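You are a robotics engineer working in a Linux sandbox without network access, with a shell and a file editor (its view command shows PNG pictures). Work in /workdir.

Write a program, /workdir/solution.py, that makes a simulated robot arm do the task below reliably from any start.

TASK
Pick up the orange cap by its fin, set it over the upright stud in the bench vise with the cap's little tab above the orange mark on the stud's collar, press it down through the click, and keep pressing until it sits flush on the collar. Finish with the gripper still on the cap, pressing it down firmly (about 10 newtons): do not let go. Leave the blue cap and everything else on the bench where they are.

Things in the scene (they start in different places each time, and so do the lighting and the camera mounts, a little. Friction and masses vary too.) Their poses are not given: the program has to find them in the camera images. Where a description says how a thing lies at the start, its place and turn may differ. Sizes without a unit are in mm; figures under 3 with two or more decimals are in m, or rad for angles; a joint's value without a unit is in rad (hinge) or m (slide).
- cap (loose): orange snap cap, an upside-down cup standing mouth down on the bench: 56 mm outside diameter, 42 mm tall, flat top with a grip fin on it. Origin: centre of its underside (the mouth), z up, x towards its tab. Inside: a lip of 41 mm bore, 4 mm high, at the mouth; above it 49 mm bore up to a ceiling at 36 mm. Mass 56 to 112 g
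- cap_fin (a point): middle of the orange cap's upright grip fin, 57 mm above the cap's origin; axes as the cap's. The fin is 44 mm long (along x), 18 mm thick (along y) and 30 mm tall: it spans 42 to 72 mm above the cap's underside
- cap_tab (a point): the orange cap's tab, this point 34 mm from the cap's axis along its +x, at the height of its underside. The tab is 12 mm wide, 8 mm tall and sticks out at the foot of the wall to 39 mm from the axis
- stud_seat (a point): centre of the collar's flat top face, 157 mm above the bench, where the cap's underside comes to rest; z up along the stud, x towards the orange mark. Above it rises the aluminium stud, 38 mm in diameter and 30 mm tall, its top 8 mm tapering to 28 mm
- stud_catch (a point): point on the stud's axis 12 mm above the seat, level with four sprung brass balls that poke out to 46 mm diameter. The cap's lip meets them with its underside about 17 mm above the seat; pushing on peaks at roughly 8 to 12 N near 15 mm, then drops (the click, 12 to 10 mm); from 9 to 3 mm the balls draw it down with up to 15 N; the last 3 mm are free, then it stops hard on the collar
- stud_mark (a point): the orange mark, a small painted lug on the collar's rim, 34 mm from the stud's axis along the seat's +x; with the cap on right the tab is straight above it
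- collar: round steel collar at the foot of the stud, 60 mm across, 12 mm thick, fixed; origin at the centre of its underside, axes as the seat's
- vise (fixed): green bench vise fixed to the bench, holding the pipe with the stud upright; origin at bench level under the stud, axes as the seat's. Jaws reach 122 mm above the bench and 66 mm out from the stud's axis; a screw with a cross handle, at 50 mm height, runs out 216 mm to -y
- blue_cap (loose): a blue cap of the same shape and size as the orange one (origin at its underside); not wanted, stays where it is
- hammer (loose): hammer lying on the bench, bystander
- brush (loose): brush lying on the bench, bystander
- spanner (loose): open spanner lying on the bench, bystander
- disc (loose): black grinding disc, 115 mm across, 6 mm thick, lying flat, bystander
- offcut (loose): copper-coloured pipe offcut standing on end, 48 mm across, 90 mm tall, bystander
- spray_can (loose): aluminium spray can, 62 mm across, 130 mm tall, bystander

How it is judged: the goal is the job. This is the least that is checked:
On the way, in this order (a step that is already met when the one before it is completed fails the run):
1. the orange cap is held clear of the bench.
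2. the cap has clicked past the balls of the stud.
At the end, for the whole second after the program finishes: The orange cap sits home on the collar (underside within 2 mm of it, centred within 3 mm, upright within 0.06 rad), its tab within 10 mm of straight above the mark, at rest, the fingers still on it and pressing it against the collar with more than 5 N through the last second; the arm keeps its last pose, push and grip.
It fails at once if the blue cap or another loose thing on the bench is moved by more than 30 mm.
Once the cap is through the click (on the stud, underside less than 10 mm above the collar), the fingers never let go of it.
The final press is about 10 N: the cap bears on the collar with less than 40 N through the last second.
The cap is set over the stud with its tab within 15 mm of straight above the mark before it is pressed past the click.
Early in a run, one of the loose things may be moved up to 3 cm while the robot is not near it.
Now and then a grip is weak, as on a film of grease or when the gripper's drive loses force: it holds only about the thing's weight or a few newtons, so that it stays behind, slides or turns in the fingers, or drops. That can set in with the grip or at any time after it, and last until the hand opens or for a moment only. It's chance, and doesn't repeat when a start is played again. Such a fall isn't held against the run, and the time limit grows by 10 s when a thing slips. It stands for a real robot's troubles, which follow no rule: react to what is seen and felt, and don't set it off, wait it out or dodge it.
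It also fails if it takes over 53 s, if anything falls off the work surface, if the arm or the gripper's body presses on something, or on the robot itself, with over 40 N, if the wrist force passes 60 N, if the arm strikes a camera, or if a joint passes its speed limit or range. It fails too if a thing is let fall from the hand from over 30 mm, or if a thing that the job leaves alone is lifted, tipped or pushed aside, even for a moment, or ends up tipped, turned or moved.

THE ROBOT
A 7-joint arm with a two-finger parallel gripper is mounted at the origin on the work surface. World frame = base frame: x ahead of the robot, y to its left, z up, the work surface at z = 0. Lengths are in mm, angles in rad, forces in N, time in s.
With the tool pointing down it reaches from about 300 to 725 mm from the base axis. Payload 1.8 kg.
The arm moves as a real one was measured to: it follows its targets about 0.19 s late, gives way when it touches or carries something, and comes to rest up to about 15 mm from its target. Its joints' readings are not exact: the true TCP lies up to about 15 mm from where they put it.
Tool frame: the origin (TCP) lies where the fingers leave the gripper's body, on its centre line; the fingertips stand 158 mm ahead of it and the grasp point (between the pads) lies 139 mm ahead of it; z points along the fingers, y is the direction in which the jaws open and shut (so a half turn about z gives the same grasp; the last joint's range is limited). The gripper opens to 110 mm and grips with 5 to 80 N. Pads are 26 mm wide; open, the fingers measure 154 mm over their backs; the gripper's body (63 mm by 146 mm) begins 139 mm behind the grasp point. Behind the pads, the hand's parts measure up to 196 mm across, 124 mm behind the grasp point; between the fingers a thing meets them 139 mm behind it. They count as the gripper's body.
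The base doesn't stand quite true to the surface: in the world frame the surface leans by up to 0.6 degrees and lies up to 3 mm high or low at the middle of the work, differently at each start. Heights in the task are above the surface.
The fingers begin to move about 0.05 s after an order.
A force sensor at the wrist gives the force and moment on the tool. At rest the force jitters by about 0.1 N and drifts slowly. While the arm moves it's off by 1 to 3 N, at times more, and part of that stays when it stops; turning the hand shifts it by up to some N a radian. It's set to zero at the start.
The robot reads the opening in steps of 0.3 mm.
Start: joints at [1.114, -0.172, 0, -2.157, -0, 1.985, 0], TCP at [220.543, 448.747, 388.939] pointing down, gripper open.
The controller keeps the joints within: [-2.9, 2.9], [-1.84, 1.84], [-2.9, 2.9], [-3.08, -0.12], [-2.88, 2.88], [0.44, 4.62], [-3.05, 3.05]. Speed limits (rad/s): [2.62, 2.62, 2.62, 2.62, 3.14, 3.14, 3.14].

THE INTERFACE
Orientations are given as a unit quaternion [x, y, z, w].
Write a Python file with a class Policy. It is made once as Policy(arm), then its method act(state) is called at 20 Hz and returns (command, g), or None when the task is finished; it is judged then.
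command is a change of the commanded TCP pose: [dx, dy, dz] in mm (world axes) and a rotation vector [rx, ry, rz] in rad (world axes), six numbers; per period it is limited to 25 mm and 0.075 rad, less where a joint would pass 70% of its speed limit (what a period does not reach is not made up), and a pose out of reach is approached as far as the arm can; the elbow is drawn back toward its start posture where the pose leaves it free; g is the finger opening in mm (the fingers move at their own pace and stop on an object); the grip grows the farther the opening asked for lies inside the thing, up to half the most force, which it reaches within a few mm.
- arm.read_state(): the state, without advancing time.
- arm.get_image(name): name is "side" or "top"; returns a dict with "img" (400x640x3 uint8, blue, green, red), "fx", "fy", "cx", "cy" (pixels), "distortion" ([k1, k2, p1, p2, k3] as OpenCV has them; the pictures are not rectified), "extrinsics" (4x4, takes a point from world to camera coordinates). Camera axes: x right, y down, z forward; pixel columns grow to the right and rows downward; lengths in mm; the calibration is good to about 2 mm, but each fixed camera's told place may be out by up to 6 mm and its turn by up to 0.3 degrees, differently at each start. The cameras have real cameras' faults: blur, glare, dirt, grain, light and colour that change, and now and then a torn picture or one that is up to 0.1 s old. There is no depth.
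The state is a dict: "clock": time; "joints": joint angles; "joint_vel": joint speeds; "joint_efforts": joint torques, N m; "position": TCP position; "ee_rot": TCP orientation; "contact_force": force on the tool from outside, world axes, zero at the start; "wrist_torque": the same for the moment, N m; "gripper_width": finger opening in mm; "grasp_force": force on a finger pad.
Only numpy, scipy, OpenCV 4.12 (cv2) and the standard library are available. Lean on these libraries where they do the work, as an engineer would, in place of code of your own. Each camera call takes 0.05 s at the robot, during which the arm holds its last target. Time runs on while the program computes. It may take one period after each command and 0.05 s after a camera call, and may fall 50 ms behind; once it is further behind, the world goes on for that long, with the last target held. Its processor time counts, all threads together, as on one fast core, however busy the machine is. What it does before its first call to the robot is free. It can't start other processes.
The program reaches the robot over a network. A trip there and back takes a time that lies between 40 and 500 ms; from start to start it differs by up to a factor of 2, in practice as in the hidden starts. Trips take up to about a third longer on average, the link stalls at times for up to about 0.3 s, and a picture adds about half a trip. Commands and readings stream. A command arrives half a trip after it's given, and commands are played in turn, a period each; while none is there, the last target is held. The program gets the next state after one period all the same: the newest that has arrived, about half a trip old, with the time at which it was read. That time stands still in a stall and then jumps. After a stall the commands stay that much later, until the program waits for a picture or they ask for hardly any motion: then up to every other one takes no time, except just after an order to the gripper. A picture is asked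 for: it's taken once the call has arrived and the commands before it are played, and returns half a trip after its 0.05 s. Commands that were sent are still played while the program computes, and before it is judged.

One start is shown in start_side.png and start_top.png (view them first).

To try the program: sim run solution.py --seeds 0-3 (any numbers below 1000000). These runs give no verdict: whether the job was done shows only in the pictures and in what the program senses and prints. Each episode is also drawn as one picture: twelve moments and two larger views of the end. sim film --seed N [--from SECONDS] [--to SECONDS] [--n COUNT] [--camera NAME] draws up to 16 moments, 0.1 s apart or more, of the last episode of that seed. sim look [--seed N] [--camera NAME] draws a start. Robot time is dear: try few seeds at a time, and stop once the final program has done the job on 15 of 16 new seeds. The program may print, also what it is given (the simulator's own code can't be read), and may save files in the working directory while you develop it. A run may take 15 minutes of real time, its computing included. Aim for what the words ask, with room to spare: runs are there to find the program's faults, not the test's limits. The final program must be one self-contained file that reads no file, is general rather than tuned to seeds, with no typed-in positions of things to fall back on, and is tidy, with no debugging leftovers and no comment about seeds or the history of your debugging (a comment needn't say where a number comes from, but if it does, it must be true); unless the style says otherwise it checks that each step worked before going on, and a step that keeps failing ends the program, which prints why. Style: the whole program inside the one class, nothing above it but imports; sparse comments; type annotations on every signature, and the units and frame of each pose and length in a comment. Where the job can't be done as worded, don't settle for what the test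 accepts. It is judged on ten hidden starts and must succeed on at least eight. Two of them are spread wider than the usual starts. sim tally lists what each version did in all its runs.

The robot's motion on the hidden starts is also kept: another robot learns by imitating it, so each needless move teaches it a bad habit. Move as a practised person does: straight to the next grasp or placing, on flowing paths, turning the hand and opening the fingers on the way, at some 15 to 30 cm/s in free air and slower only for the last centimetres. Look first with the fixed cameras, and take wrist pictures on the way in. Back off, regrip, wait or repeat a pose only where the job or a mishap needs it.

View /workdir/start_side.png

View /workdir/start_top.png

```bash
cd /workdir; ls -la; sim --help; sim run --help; sim look --help; sim film --help; nproc; python3 -V; python3 -c "import scipy,numpy,cv2;print(scipy.__version__,numpy.__version__,cv2.__version__)"
```

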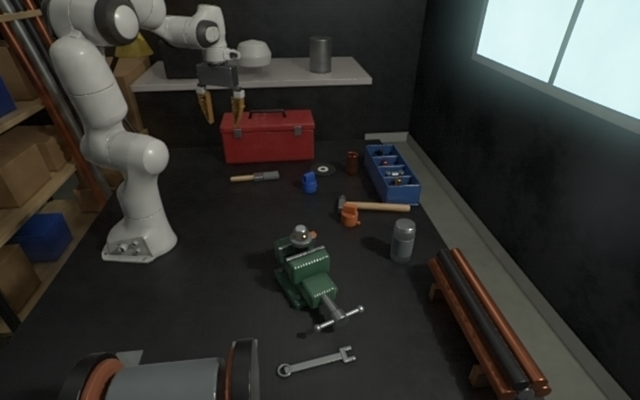

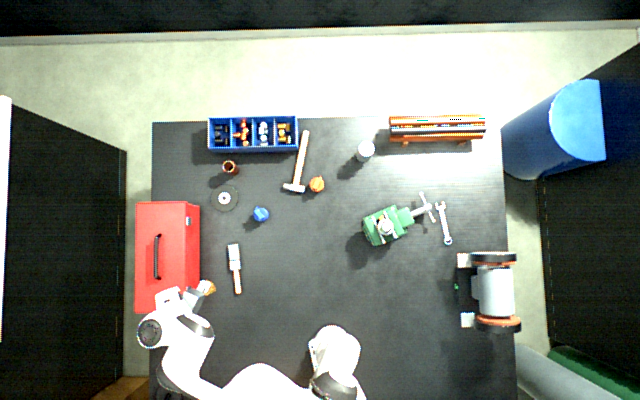

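```text
total 648
drwxr-xr-x  3 agent agent   4096 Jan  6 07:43 .
drwxr-xr-x 23 root  root    4096 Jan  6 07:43 ..
drwxr-xr-x  2 agent agent   4096 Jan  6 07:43 pics
-rw-r--r--  1 agent agent 292598 Jan  1  1970 start_side.png
-rw-r--r--  1 agent agent 352274 Jan  1  1970 start_top.png
usage: sim [-h] {run,look,film,tally} ...

positional arguments:
  {run,look,film,tally}

options:
  -h, --help            show this help message and exit
usage: sim run [-h] [--seeds SEEDS] [--film] program

positional arguments:
  program

options:
  -h, --help     show this help message and exit
  --seeds SEEDS
  --film
usage: sim look [-h] [--seed SEED] [--camera CAMERA]

options:
  -h, --help       show this help message and exit
  --seed SEED
  --camera CAMERA
usage: sim film [-h] [--seed SEED] [--from START] [--to STOP] [--n N]
                [--camera CAMERA]

options:
  -h, --help       show this help message and exit
  --seed SEED
  --from START
  --to STOP
  --n N
  --camera CAMERA
4
Python 3.13.15
1.16.1 2.3.5 4.12.0
```

```bash
cd /workdir; mkdir -p dev data; cat > dev/probe.py <<'E'
import numpy as np, pickle, time, os
class Policy:
    def __init__(s, arm):
        s.arm=arm
    def act(s, st):
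        out=[]
        print(st)
        for k in range(3):
            for n in ("top","side"):
                im=s.arm.get_image(n); out.append((n,im)); print(n,s.arm.read_state()["clock"])
        for n,im in out[:2]: print({k:v for k,v in im.items() if k!="img"})
        pickle.dump(out,open("/workdir/data/probe_%d.pkl"%int(time.time()*1000),"wb"))
        return None
E
time sim run dev/probe.py --seeds 0-1; ls data pics; sim look --seed 2; sim tally
```

```text
seed 0: ran (2.13 s)
  peaks (forces smoothed over 0.04 s; joint_speed as a share of its limit): {'wrist_N': 0.05, 'joint_speed': 0.0}
  printed:
    {'clock': 0.0, 'joints': array([ 1.11399669e+00, -1.71016062e-01,  6.01767331e-06, -2.15647568e+00,
            4.55818348e-08,  1.98494992e+00,  5.94740567e-06]), 'joint_vel': array([-1.27007930e-03, -1.69436054e-04, -1.08074051e-03, -1.79929360e-04,
            4.02764072e-04,  1.93536226e-03,  3.99008413e-05]), 'joint_efforts': array([ -0.07985012, -27.1628074 ,  -0.26546454,  25.08369122,
             0.74000242,   2.6063383 ,   0.05738993]), 'position': array([220.58747209, 448.83969975, 388.68732041]), 'ee_rot': array([ 8.48845711e-01,  5.28640610e-01, -2.16063727e-04,  1.35139719e-04]), 'contact_force': array([0., 0., 0.]), 'wrist_torque': array([-0.00139752, -0.00090397, -0.0021021 ]), 'grasp_force': 0.0, 'gripper_width': 110.432}
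    top 0.1
    side 0.2333
    top 0.3583
    side 0.475
    top 0.625
    side 0.8
    {'fx': 381.9, 'fy': 381.9, 'cx': 325.7, 'cy': 201.8, 'distortion': array([0., 0., 0., 0., 0.]), 'extrinsics': array([[-7.34733624e-03, -9.99963312e-01, -4.40351431e-03,
             7.98048539e+00],
           [-9.95624966e-01,  7.72552792e-03, -9.31195100e-02,
             5.74722720e+02],
           [ 9.31501131e-02,  3.70006843e-03, -9.95645201e-01,
             1.56575921e+03],
           [ 0.00000000e+00,  0.00000000e+00,  0.00000000e+00,
             1.00000000e+00]])}
    {'fx': 365.2888888888889, 'fy': 365.2888888888889, 'cx': 319.5, 'cy': 199.5, 'distortion': array([-0.05,  0.06,  0.  ,  0.  ,  0.  ]), 'extrinsics': array([[ 9.92245235e-01, -1.24115205e-01,  6.69401115e-03,
            -5.63619624e+02],
           [-6.02934133e-02, -5.27715713e-01, -8.47278485e-01,
             1.40370332e+02],
           [ 1.08692677e-01,  8.40304434e-01, -5.31106731e-01,
             1.16335133e+03],
           [ 0.00000000e+00,  0.00000000e+00,  0.00000000e+00,
             1.00000000e+00]])}
seed 1: ran (2.12 s)
  peaks (forces smoothed over 0.04 s; joint_speed as a share of its limit): {'wrist_N': 0.03, 'joint_speed': 0.0}
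  printed:
    {'clock': 0.0, 'joints': array([ 1.11400054e+00, -1.70991181e-01,  7.39575745e-07, -2.15647324e+00,
            1.03477432e-06,  1.98496793e+00, -1.57073869e-06]), 'joint_vel': array([-0.0009867 , -0.00023018,  0.00121582,  0.00085147,  0.00080195,
            0.0005551 ,  0.00035914]), 'joint_efforts': array([ -0.2095484 , -26.88902074,  -0.41488618,  25.1541378 ,
             0.74342335,   2.63813975,   0.05689348]), 'position': array([220.59041485, 448.84435459, 388.67761417]), 'ee_rot': array([ 8.48844185e-01,  5.28643058e-01, -2.18421085e-04,  1.35544045e-04]), 'contact_force': array([0., 0., 0.]), 'wrist_torque': array([ 0.00207437, -0.00474607,  0.00140417]), 'grasp_force': 0.0, 'gripper_width': 110.432}
    top 0.1
    side 0.25
    top 0.3917
    side 0.525
    top 0.65
    side 0.775
    {'fx': 381.9, 'fy': 381.9, 'cx': 325.7, 'cy': 201.8, 'distortion': array([0., 0., 0., 0., 0.]), 'extrinsics': array([[-2.01322138e-02, -9.99792628e-01, -3.06513260e-03,
             3.16860408e+01],
           [-9.95540796e-01,  2.03290019e-02, -9.21154429e-02,
             5.70223604e+02],
           [ 9.21586518e-02,  1.19697676e-03, -9.95743617e-01,
             1.58610702e+03],
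           [ 0.00000000e+00,  0.00000000e+00,  0.00000000e+00,
             1.00000000e+00]])}
    {'fx': 365.2888888888889, 'fy': 365.2888888888889, 'cx': 319.5, 'cy': 199.5, 'distortion': array([-0.05,  0.06,  0.  ,  0.  ,  0.  ]), 'extrinsics': array([[ 9.89221951e-01, -1.42935419e-01, -3.17710283e-02,
            -5.54491334e+02],
           [-1.04749404e-01, -5.39204510e-01, -8.35635123e-01,
             1.66470644e+02],
           [ 1.02310775e-01,  8.29956603e-01, -5.48365337e-01,
             1.16279664e+03],
           [ 0.00000000e+00,  0.00000000e+00,  0.00000000e+00,
             1.00000000e+00]])}
2 run
data:
probe_1799221475311.pkl
probe_1799221475764.pkl

pics:
picture: /workdir/pics/look_1.png
version 1, dev/probe.py: 2 runs, on seeds 0-1; peak wrist force 0 N, highest fall 0 mm, largest shift of a thing to be left alone 0 mm
The program as it stands hasn't run.

real	0m5.609s
user	0m0.030s
sys	0m0.001s
```

```bash
cd /workdir; sim run dev/probe.py --seeds 2-13 | grep -E "^seed|side 0" | paste -sd' ' ; ls pics data; cat > dev/v.py <<'E'
import pickle,glob,cv2,numpy as np
fs=sorted(glob.glob('data/probe_*.pkl'))
T=[];S=[]
for f in fs:
    d=pickle.load(open(f,'rb'))
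    T.append(d[0][1]['img'][90:330,140:520]);S.append(d[1][1]['img'][130:370,140:520])
def g(L,n=4):
    while len(L)%n:L.append(L[0]*0)
    return np.vstack([np.hstack(L[i:i+n]) for i in range(0,len(L),n)])
cv2.imwrite('data/T.png',g(T));cv2.imwrite('data/S.png',g(S))
E
python3 dev/v.py
```

View /workdir/data/T.png

View /workdir/data/S.png

```text
seed 2: ran (2.23 s)     side 0.3417     side 0.625     side 0.9 seed 3: ran (2.02 s)     side 0.225     side 0.475     side 0.6917 seed 4: ran (2.07 s)     side 0.225     side 0.4833     side 0.75 seed 5: ran (2.33 s)     side 0.4583     side 0.7333 seed 6: ran (2.05 s)     side 0.2667     side 0.4917     side 0.7333 seed 7: ran (2.23 s)     side 0.2667     side 0.5917     side 0.9 seed 8: ran (2.02 s)     side 0.2167     side 0.475     side 0.6917 seed 9: ran (2.01 s)     side 0.2083     side 0.45     side 0.6917 seed 10: ran (2.02 s)     side 0.2083     side 0.4667     side 0.7083 seed 11: ran (2.14 s)     side 0.225     side 0.575     side 0.8167 seed 12: ran (2.16 s)     side 0.25     side 0.5583     side 0.8333 seed 13: ran (2.02 s)     side 0.2167     side 0.45     side 0.7
data:
probe_1799221475311.pkl
probe_1799221475764.pkl
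probe_1799221494395.pkl
probe_1799221495118.pkl
probe_1799221495504.pkl
probe_1799221495549.pkl
probe_1799221499611.pkl
probe_1799221501018.pkl
probe_1799221501335.pkl
probe_1799221501356.pkl
probe_1799221505429.pkl
probe_1799221507155.pkl
probe_1799221507222.pkl
probe_1799221507525.pkl

pics:
look_1.png
```

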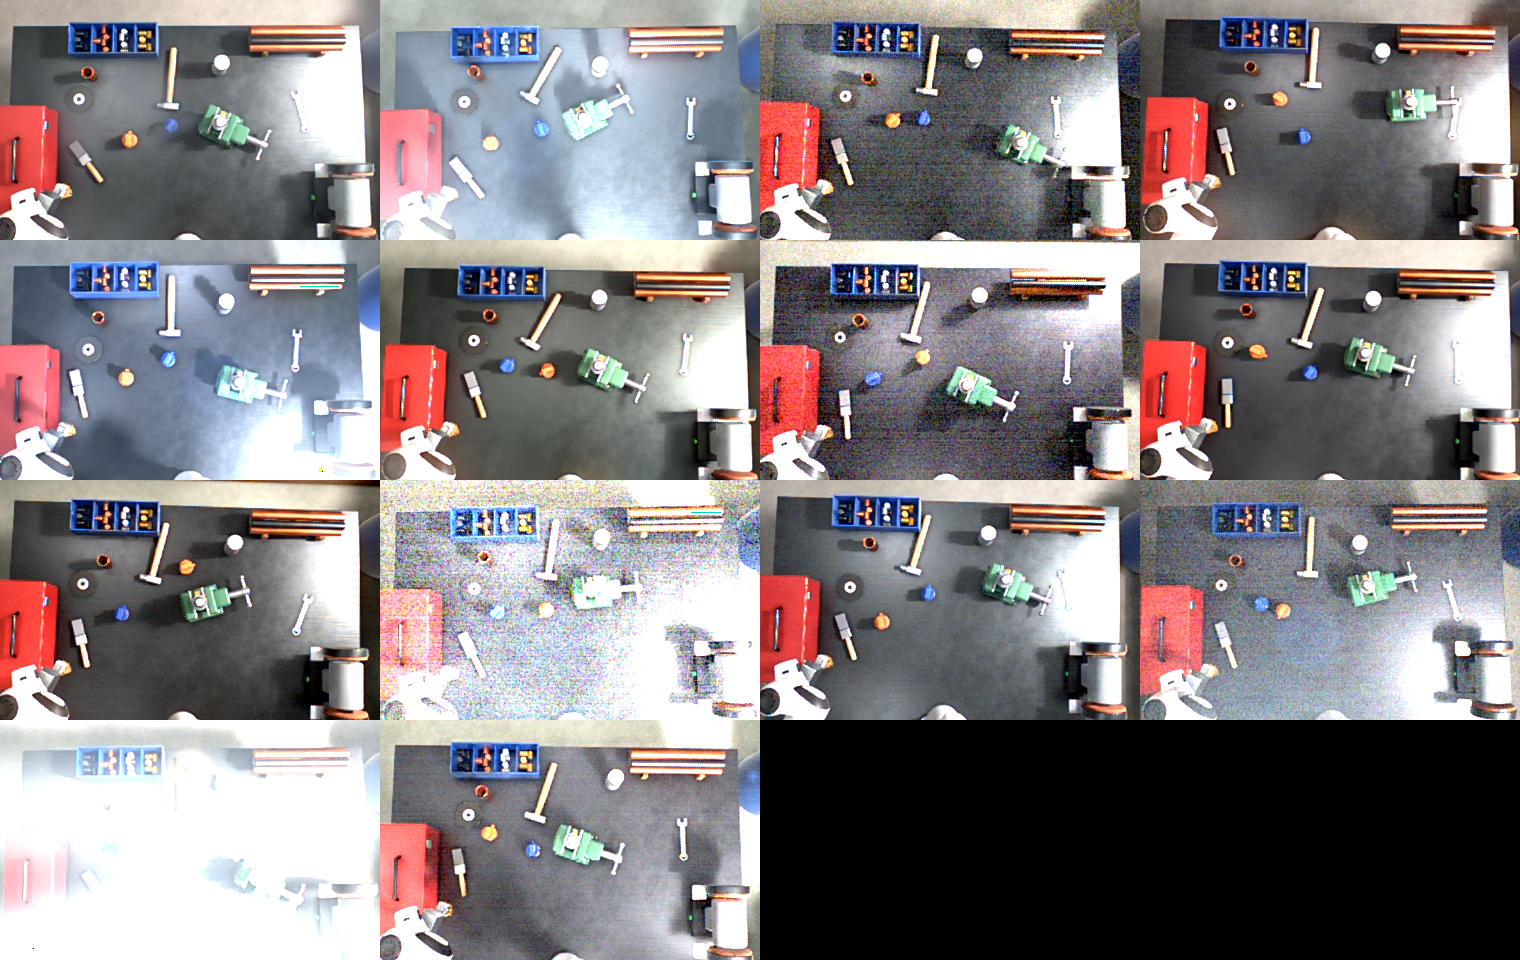

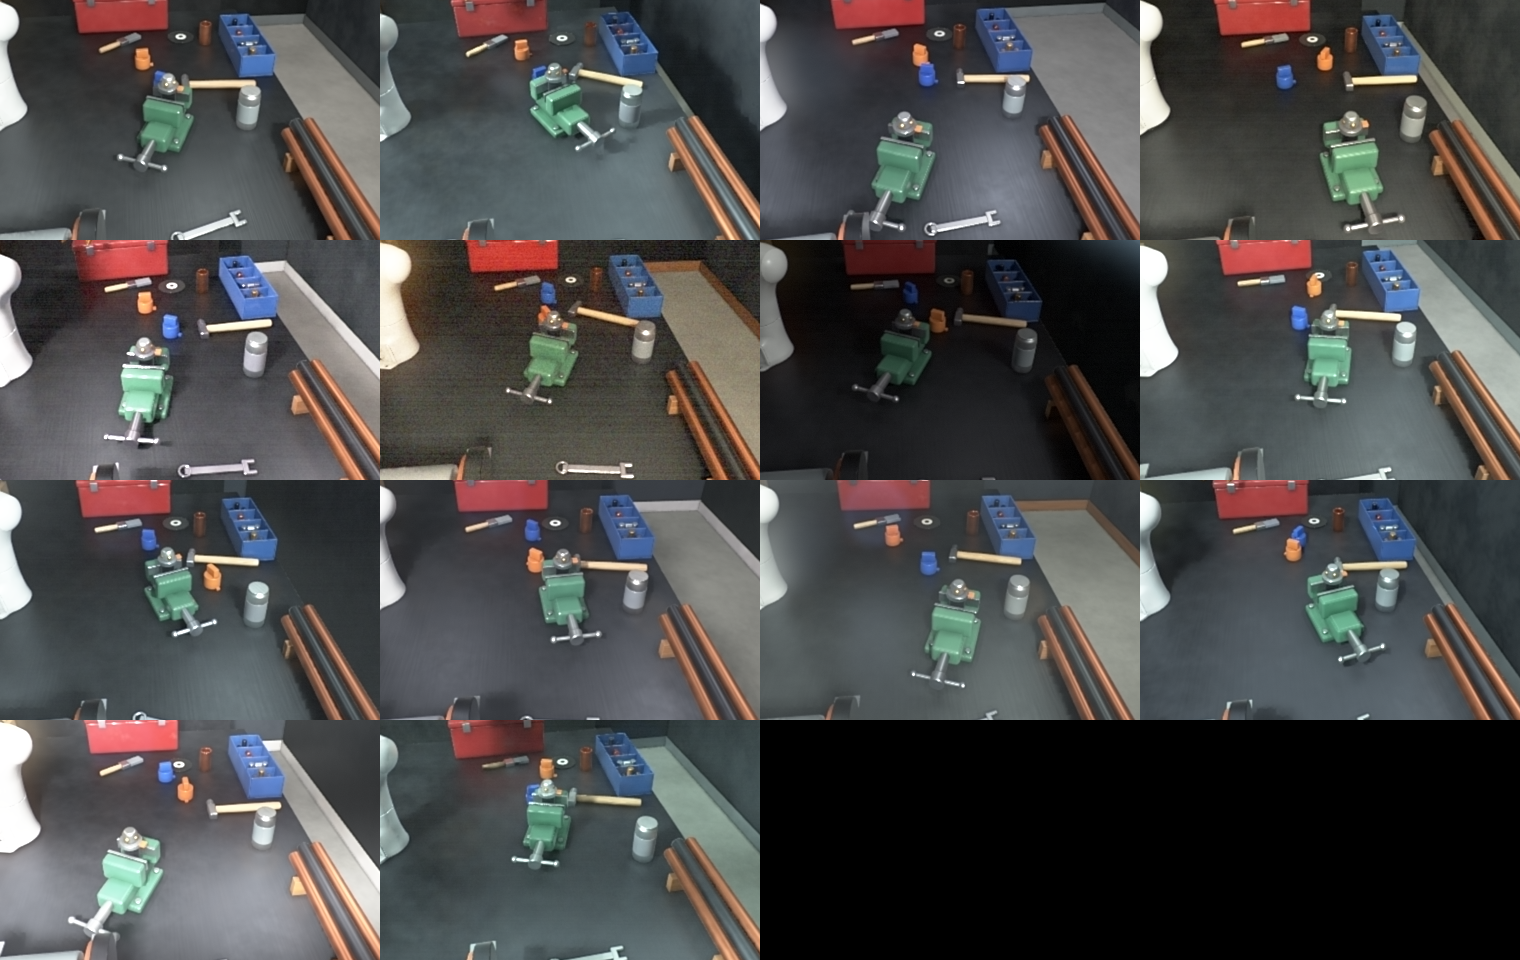

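```bash
cd /workdir; cat > dev/v2.py <<'E'
import pickle,glob,cv2,numpy as np
fs=sorted(glob.glob('data/probe_*.pkl'))
ct=[(129,140),(111,143),(132,120),(140,99),(126,137),(167,131),(163,117),(117,111),(187,87),(166,130),(122,141),(143,130),(130,110),(109,113)]
cs=[(143,60),(141,50),(160,56),(185,59),(145,63),(165,75),(178,81),(174,46),(212,98),(155,80),(133,56),(153,70),(185,70),(167,49)]
def crop(im,c,r,k): 
    x,y=c; return cv2.resize(im[y-r:y+r,x-r:x+r],None,fx=k,fy=k,interpolation=cv2.INTER_CUBIC)
R=[]
for i,f in enumerate(fs):
    d=pickle.load(open(f,'rb'))
    t=np.mean([d[j][1]['img'] for j in (0,2,4)],0).astype('u1');s=np.mean([d[j][1]['img'] for j in (1,3,5)],0).astype('u1')
    a=(ct[i][0]+140,ct[i][1]+90);b=(cs[i][0]+140,cs[i][1]+130)
    R.append(np.vstack([crop(d[0][1]['img'],a,18,6),crop(d[1][1]['img'],b,18,6)]))
cv2.imwrite('data/C.png',np.vstack([np.hstack(R[:7]),np.hstack(R[7:])]))
d=pickle.load(open(fs[3],'rb'));e=pickle.load(open(fs[8],'rb'))
cv2.imwrite('data/V.png',np.vstack([np.hstack([crop(d[0][1]['img'],(420,194),50,6),crop(d[1][1]['img'],(354,300),75,4)]),np.hstack([crop(e[0][1]['img'],(350,210),50,6),crop(e[1][1]['img'],(318,245),60,5)])]))
d=pickle.load(open(fs[12],'rb'));e=pickle.load(open(fs[9],'rb'))
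cv2.imwrite('data/W.png',np.vstack([np.hstack([x[j][1]['img'] for j in (0,2,4)]) for x in (d,e)]))
E
python3 dev/v2.py
```

View /workdir/data/C.png

View /workdir/data/V.png

View /workdir/data/W.png

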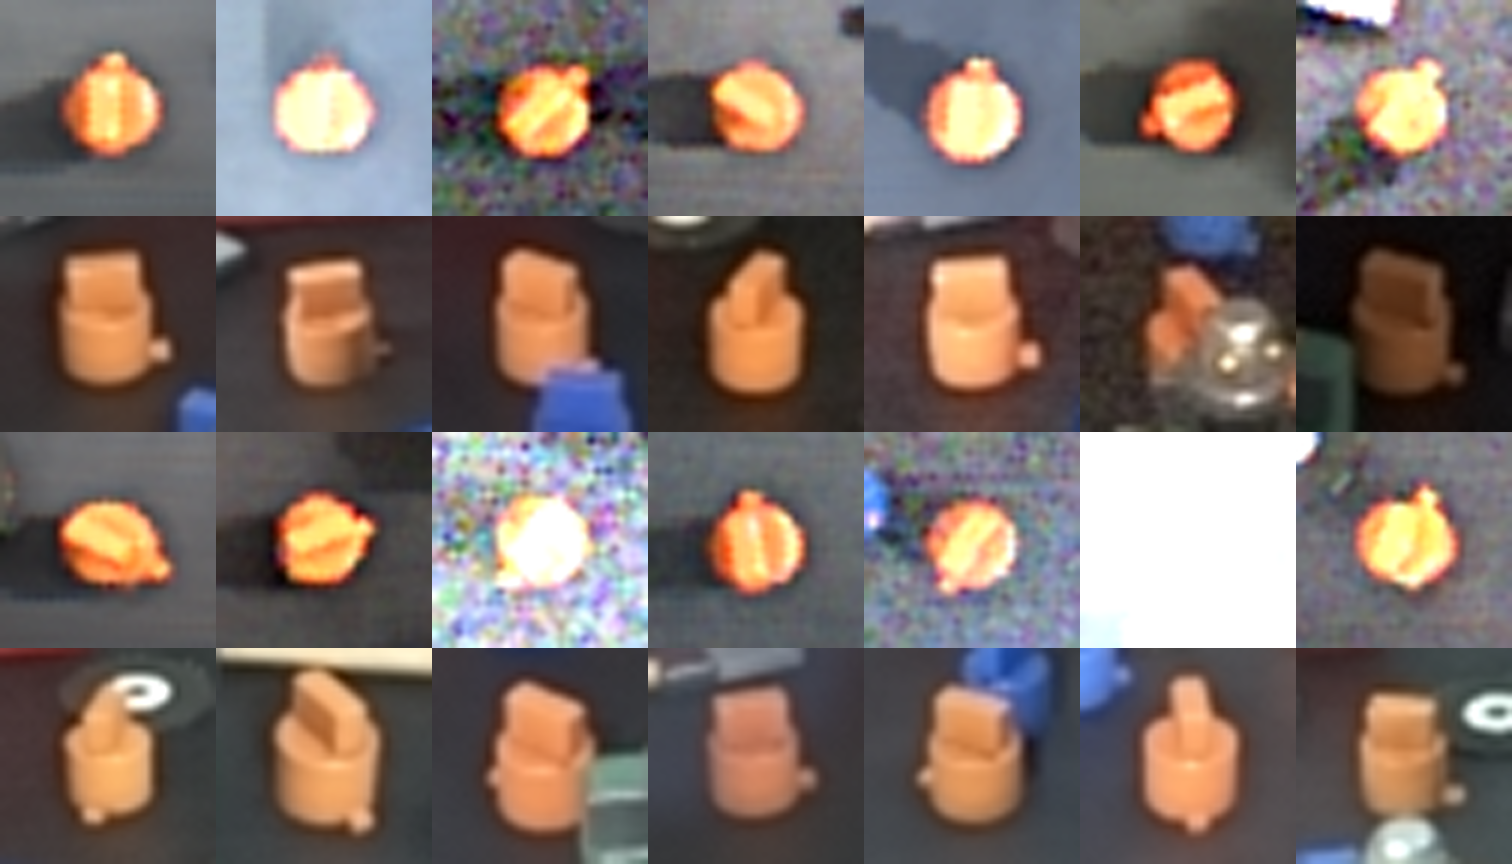

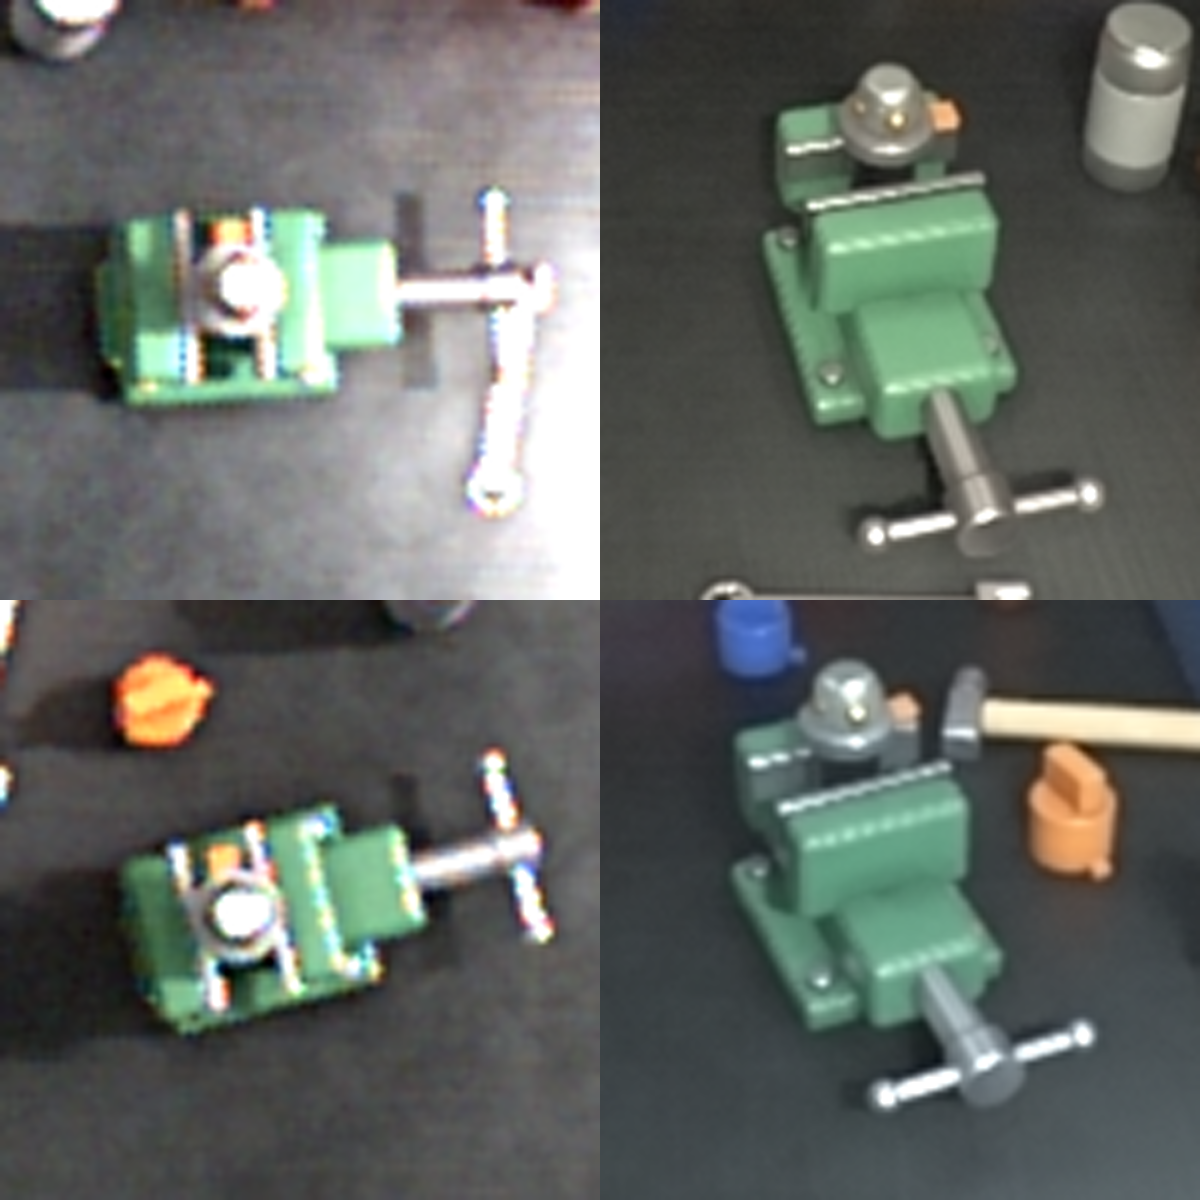

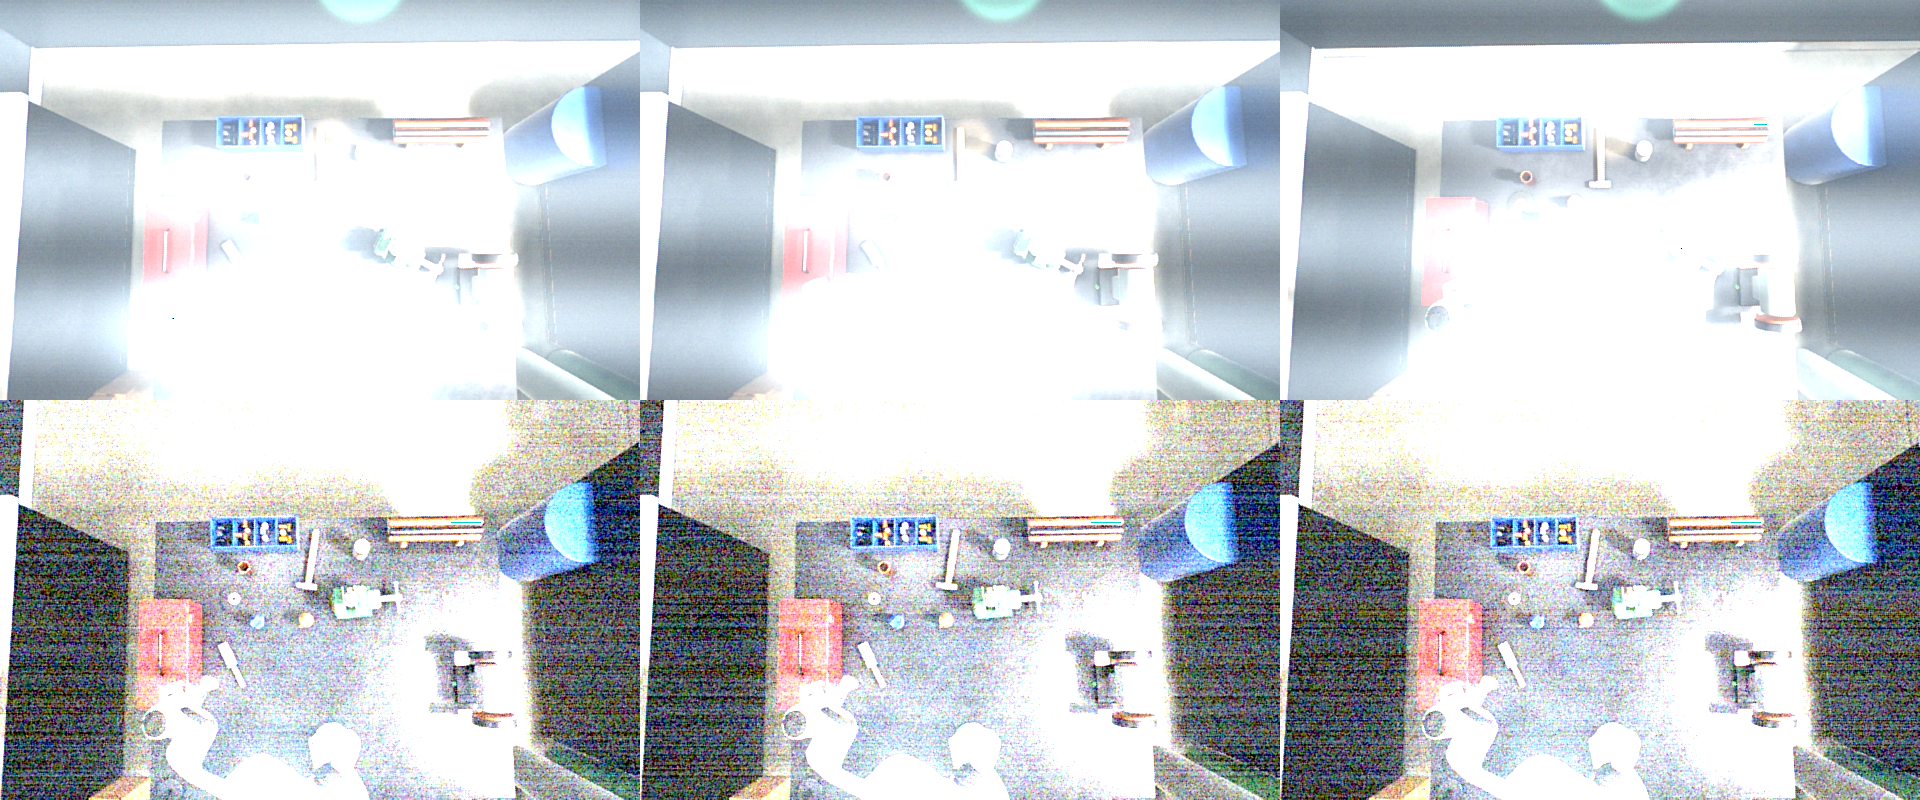

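```bash
cd /workdir; cat > dev/vis.py <<'E'
import numpy as np, cv2, pickle, glob
from scipy.spatial.transform import Rotation as Rot
def load():
    return [pickle.load(open(f,'rb')) for f in sorted(glob.glob('/workdir/data/probe_*.pkl'))]
def proj(cam,P):
    E=cam['extrinsics'];q=P@E[:3,:3].T+E[:3,3];xy=q[...,:2]/q[...,2:]
    k=cam['distortion'];r=(xy**2).sum(-1,keepdims=True)
    return xy*(1+r*(k[0]+r*(k[1]+r*k[4])))*[cam['fx'],cam['fy']]+[cam['cx'],cam['cy']]
def centre(cam):
    E=cam['extrinsics'];return -E[:3,:3].T@E[:3,3]
def back(cam,uv,z):
    K=np.array([[cam['fx'],0,cam['cx']],[0,cam['fy'],cam['cy']],[0,0,1]])
    n=cv2.undistortPoints(np.array(uv,float).reshape(1,1,2),K,cam['distortion']).ravel()
    d=cam['extrinsics'][:3,:3].T@[n[0],n[1],1];c=centre(cam)
    return c+d*(z-c[2])/d[2]
def Rz(a): c,s=np.cos(a),np.sin(a);return np.array([[c,-s,0],[s,c,0],[0,0,1]])
if __name__=='__main__':
    D=load();c=D[3][1][1];print(centre(c),centre(D[3][0][1]))
    f=lambda u,v:(279+(u-600+.5)/4-.5,225+(v+.5)/4-.5)
    o=back(c,f(889,78),187);print(o, back(c,f(886,120),157))
    a=back(c,f(875,532),50);b=back(c,f(1090,491),50);yaw=np.arctan2(*(b-a)[1::-1]);print(yaw)
    for n,u,v,z in [('hl',875,532,50),('hr',1090,491,50),('plate l',808,205,122),('plate r',984,177,122),('jaw fl',826,248,118),('jaw fr',995,218,118),('rear l',778,112,118),('slide fl',880,388,72),('slide fr',995,365,72),('slide bl',848,312,72),('base fl',815,424,0),('base fl top',813,408,14),('base bl',762,236,14),('base fr',1016,370,14),('mark',945,110,157),('hub',985,532,50),('bolt',830,372,18),('bolt',788,238,18)]:
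        print(n,np.round(Rz(-yaw)@(back(c,f(u,v),z)-o*[1,1,0])))
    cv2.imwrite('data/V.png',np.hstack([cv2.resize(np.clip(np.mean([D[i][j][1]['img'] for j in (1,3,5)],0)*1.4,0,255).astype('u1')[y:y+130,x:x+95],None,fx=7,fy=7,interpolation=cv2.INTER_CUBIC) for i,x,y in((3,308,232),(12,205,228),(1,285,185))]))
E
python3 dev/vis.py
```

View /workdir/data/V.png

```text
[ 413.33172819 -947.58741729  737.53302213] [ 416.8554372    12.743112   1633.46427016]
[ 586.79891626 -295.50449774  187.        ] [ 586.36394324 -298.45137901  157.        ]
0.08040775965457057
hl [ -57. -199.   50.]
hr [  64. -199.   50.]
plate l [-54. -29. 122.]
plate r [ 57. -27. 122.]
jaw fl [-51. -61. 118.]
jaw fr [ 53. -57. 118.]
rear l [-52.  61. 118.]
slide fl [ -35. -127.   72.]
slide fr [  34. -125.   72.]
slide bl [-38. -70.  72.]
base fl [-60. -90.   0.]
base fl top [-62. -89.  14.]
base bl [-61.  55.  14.]
base fr [ 68. -87.  14.]
mark [ 37.  -1. 157.]
hub [  -0. -211.   50.]
bolt [-46. -68.  18.]
bolt [-46.  46.  18.]
```

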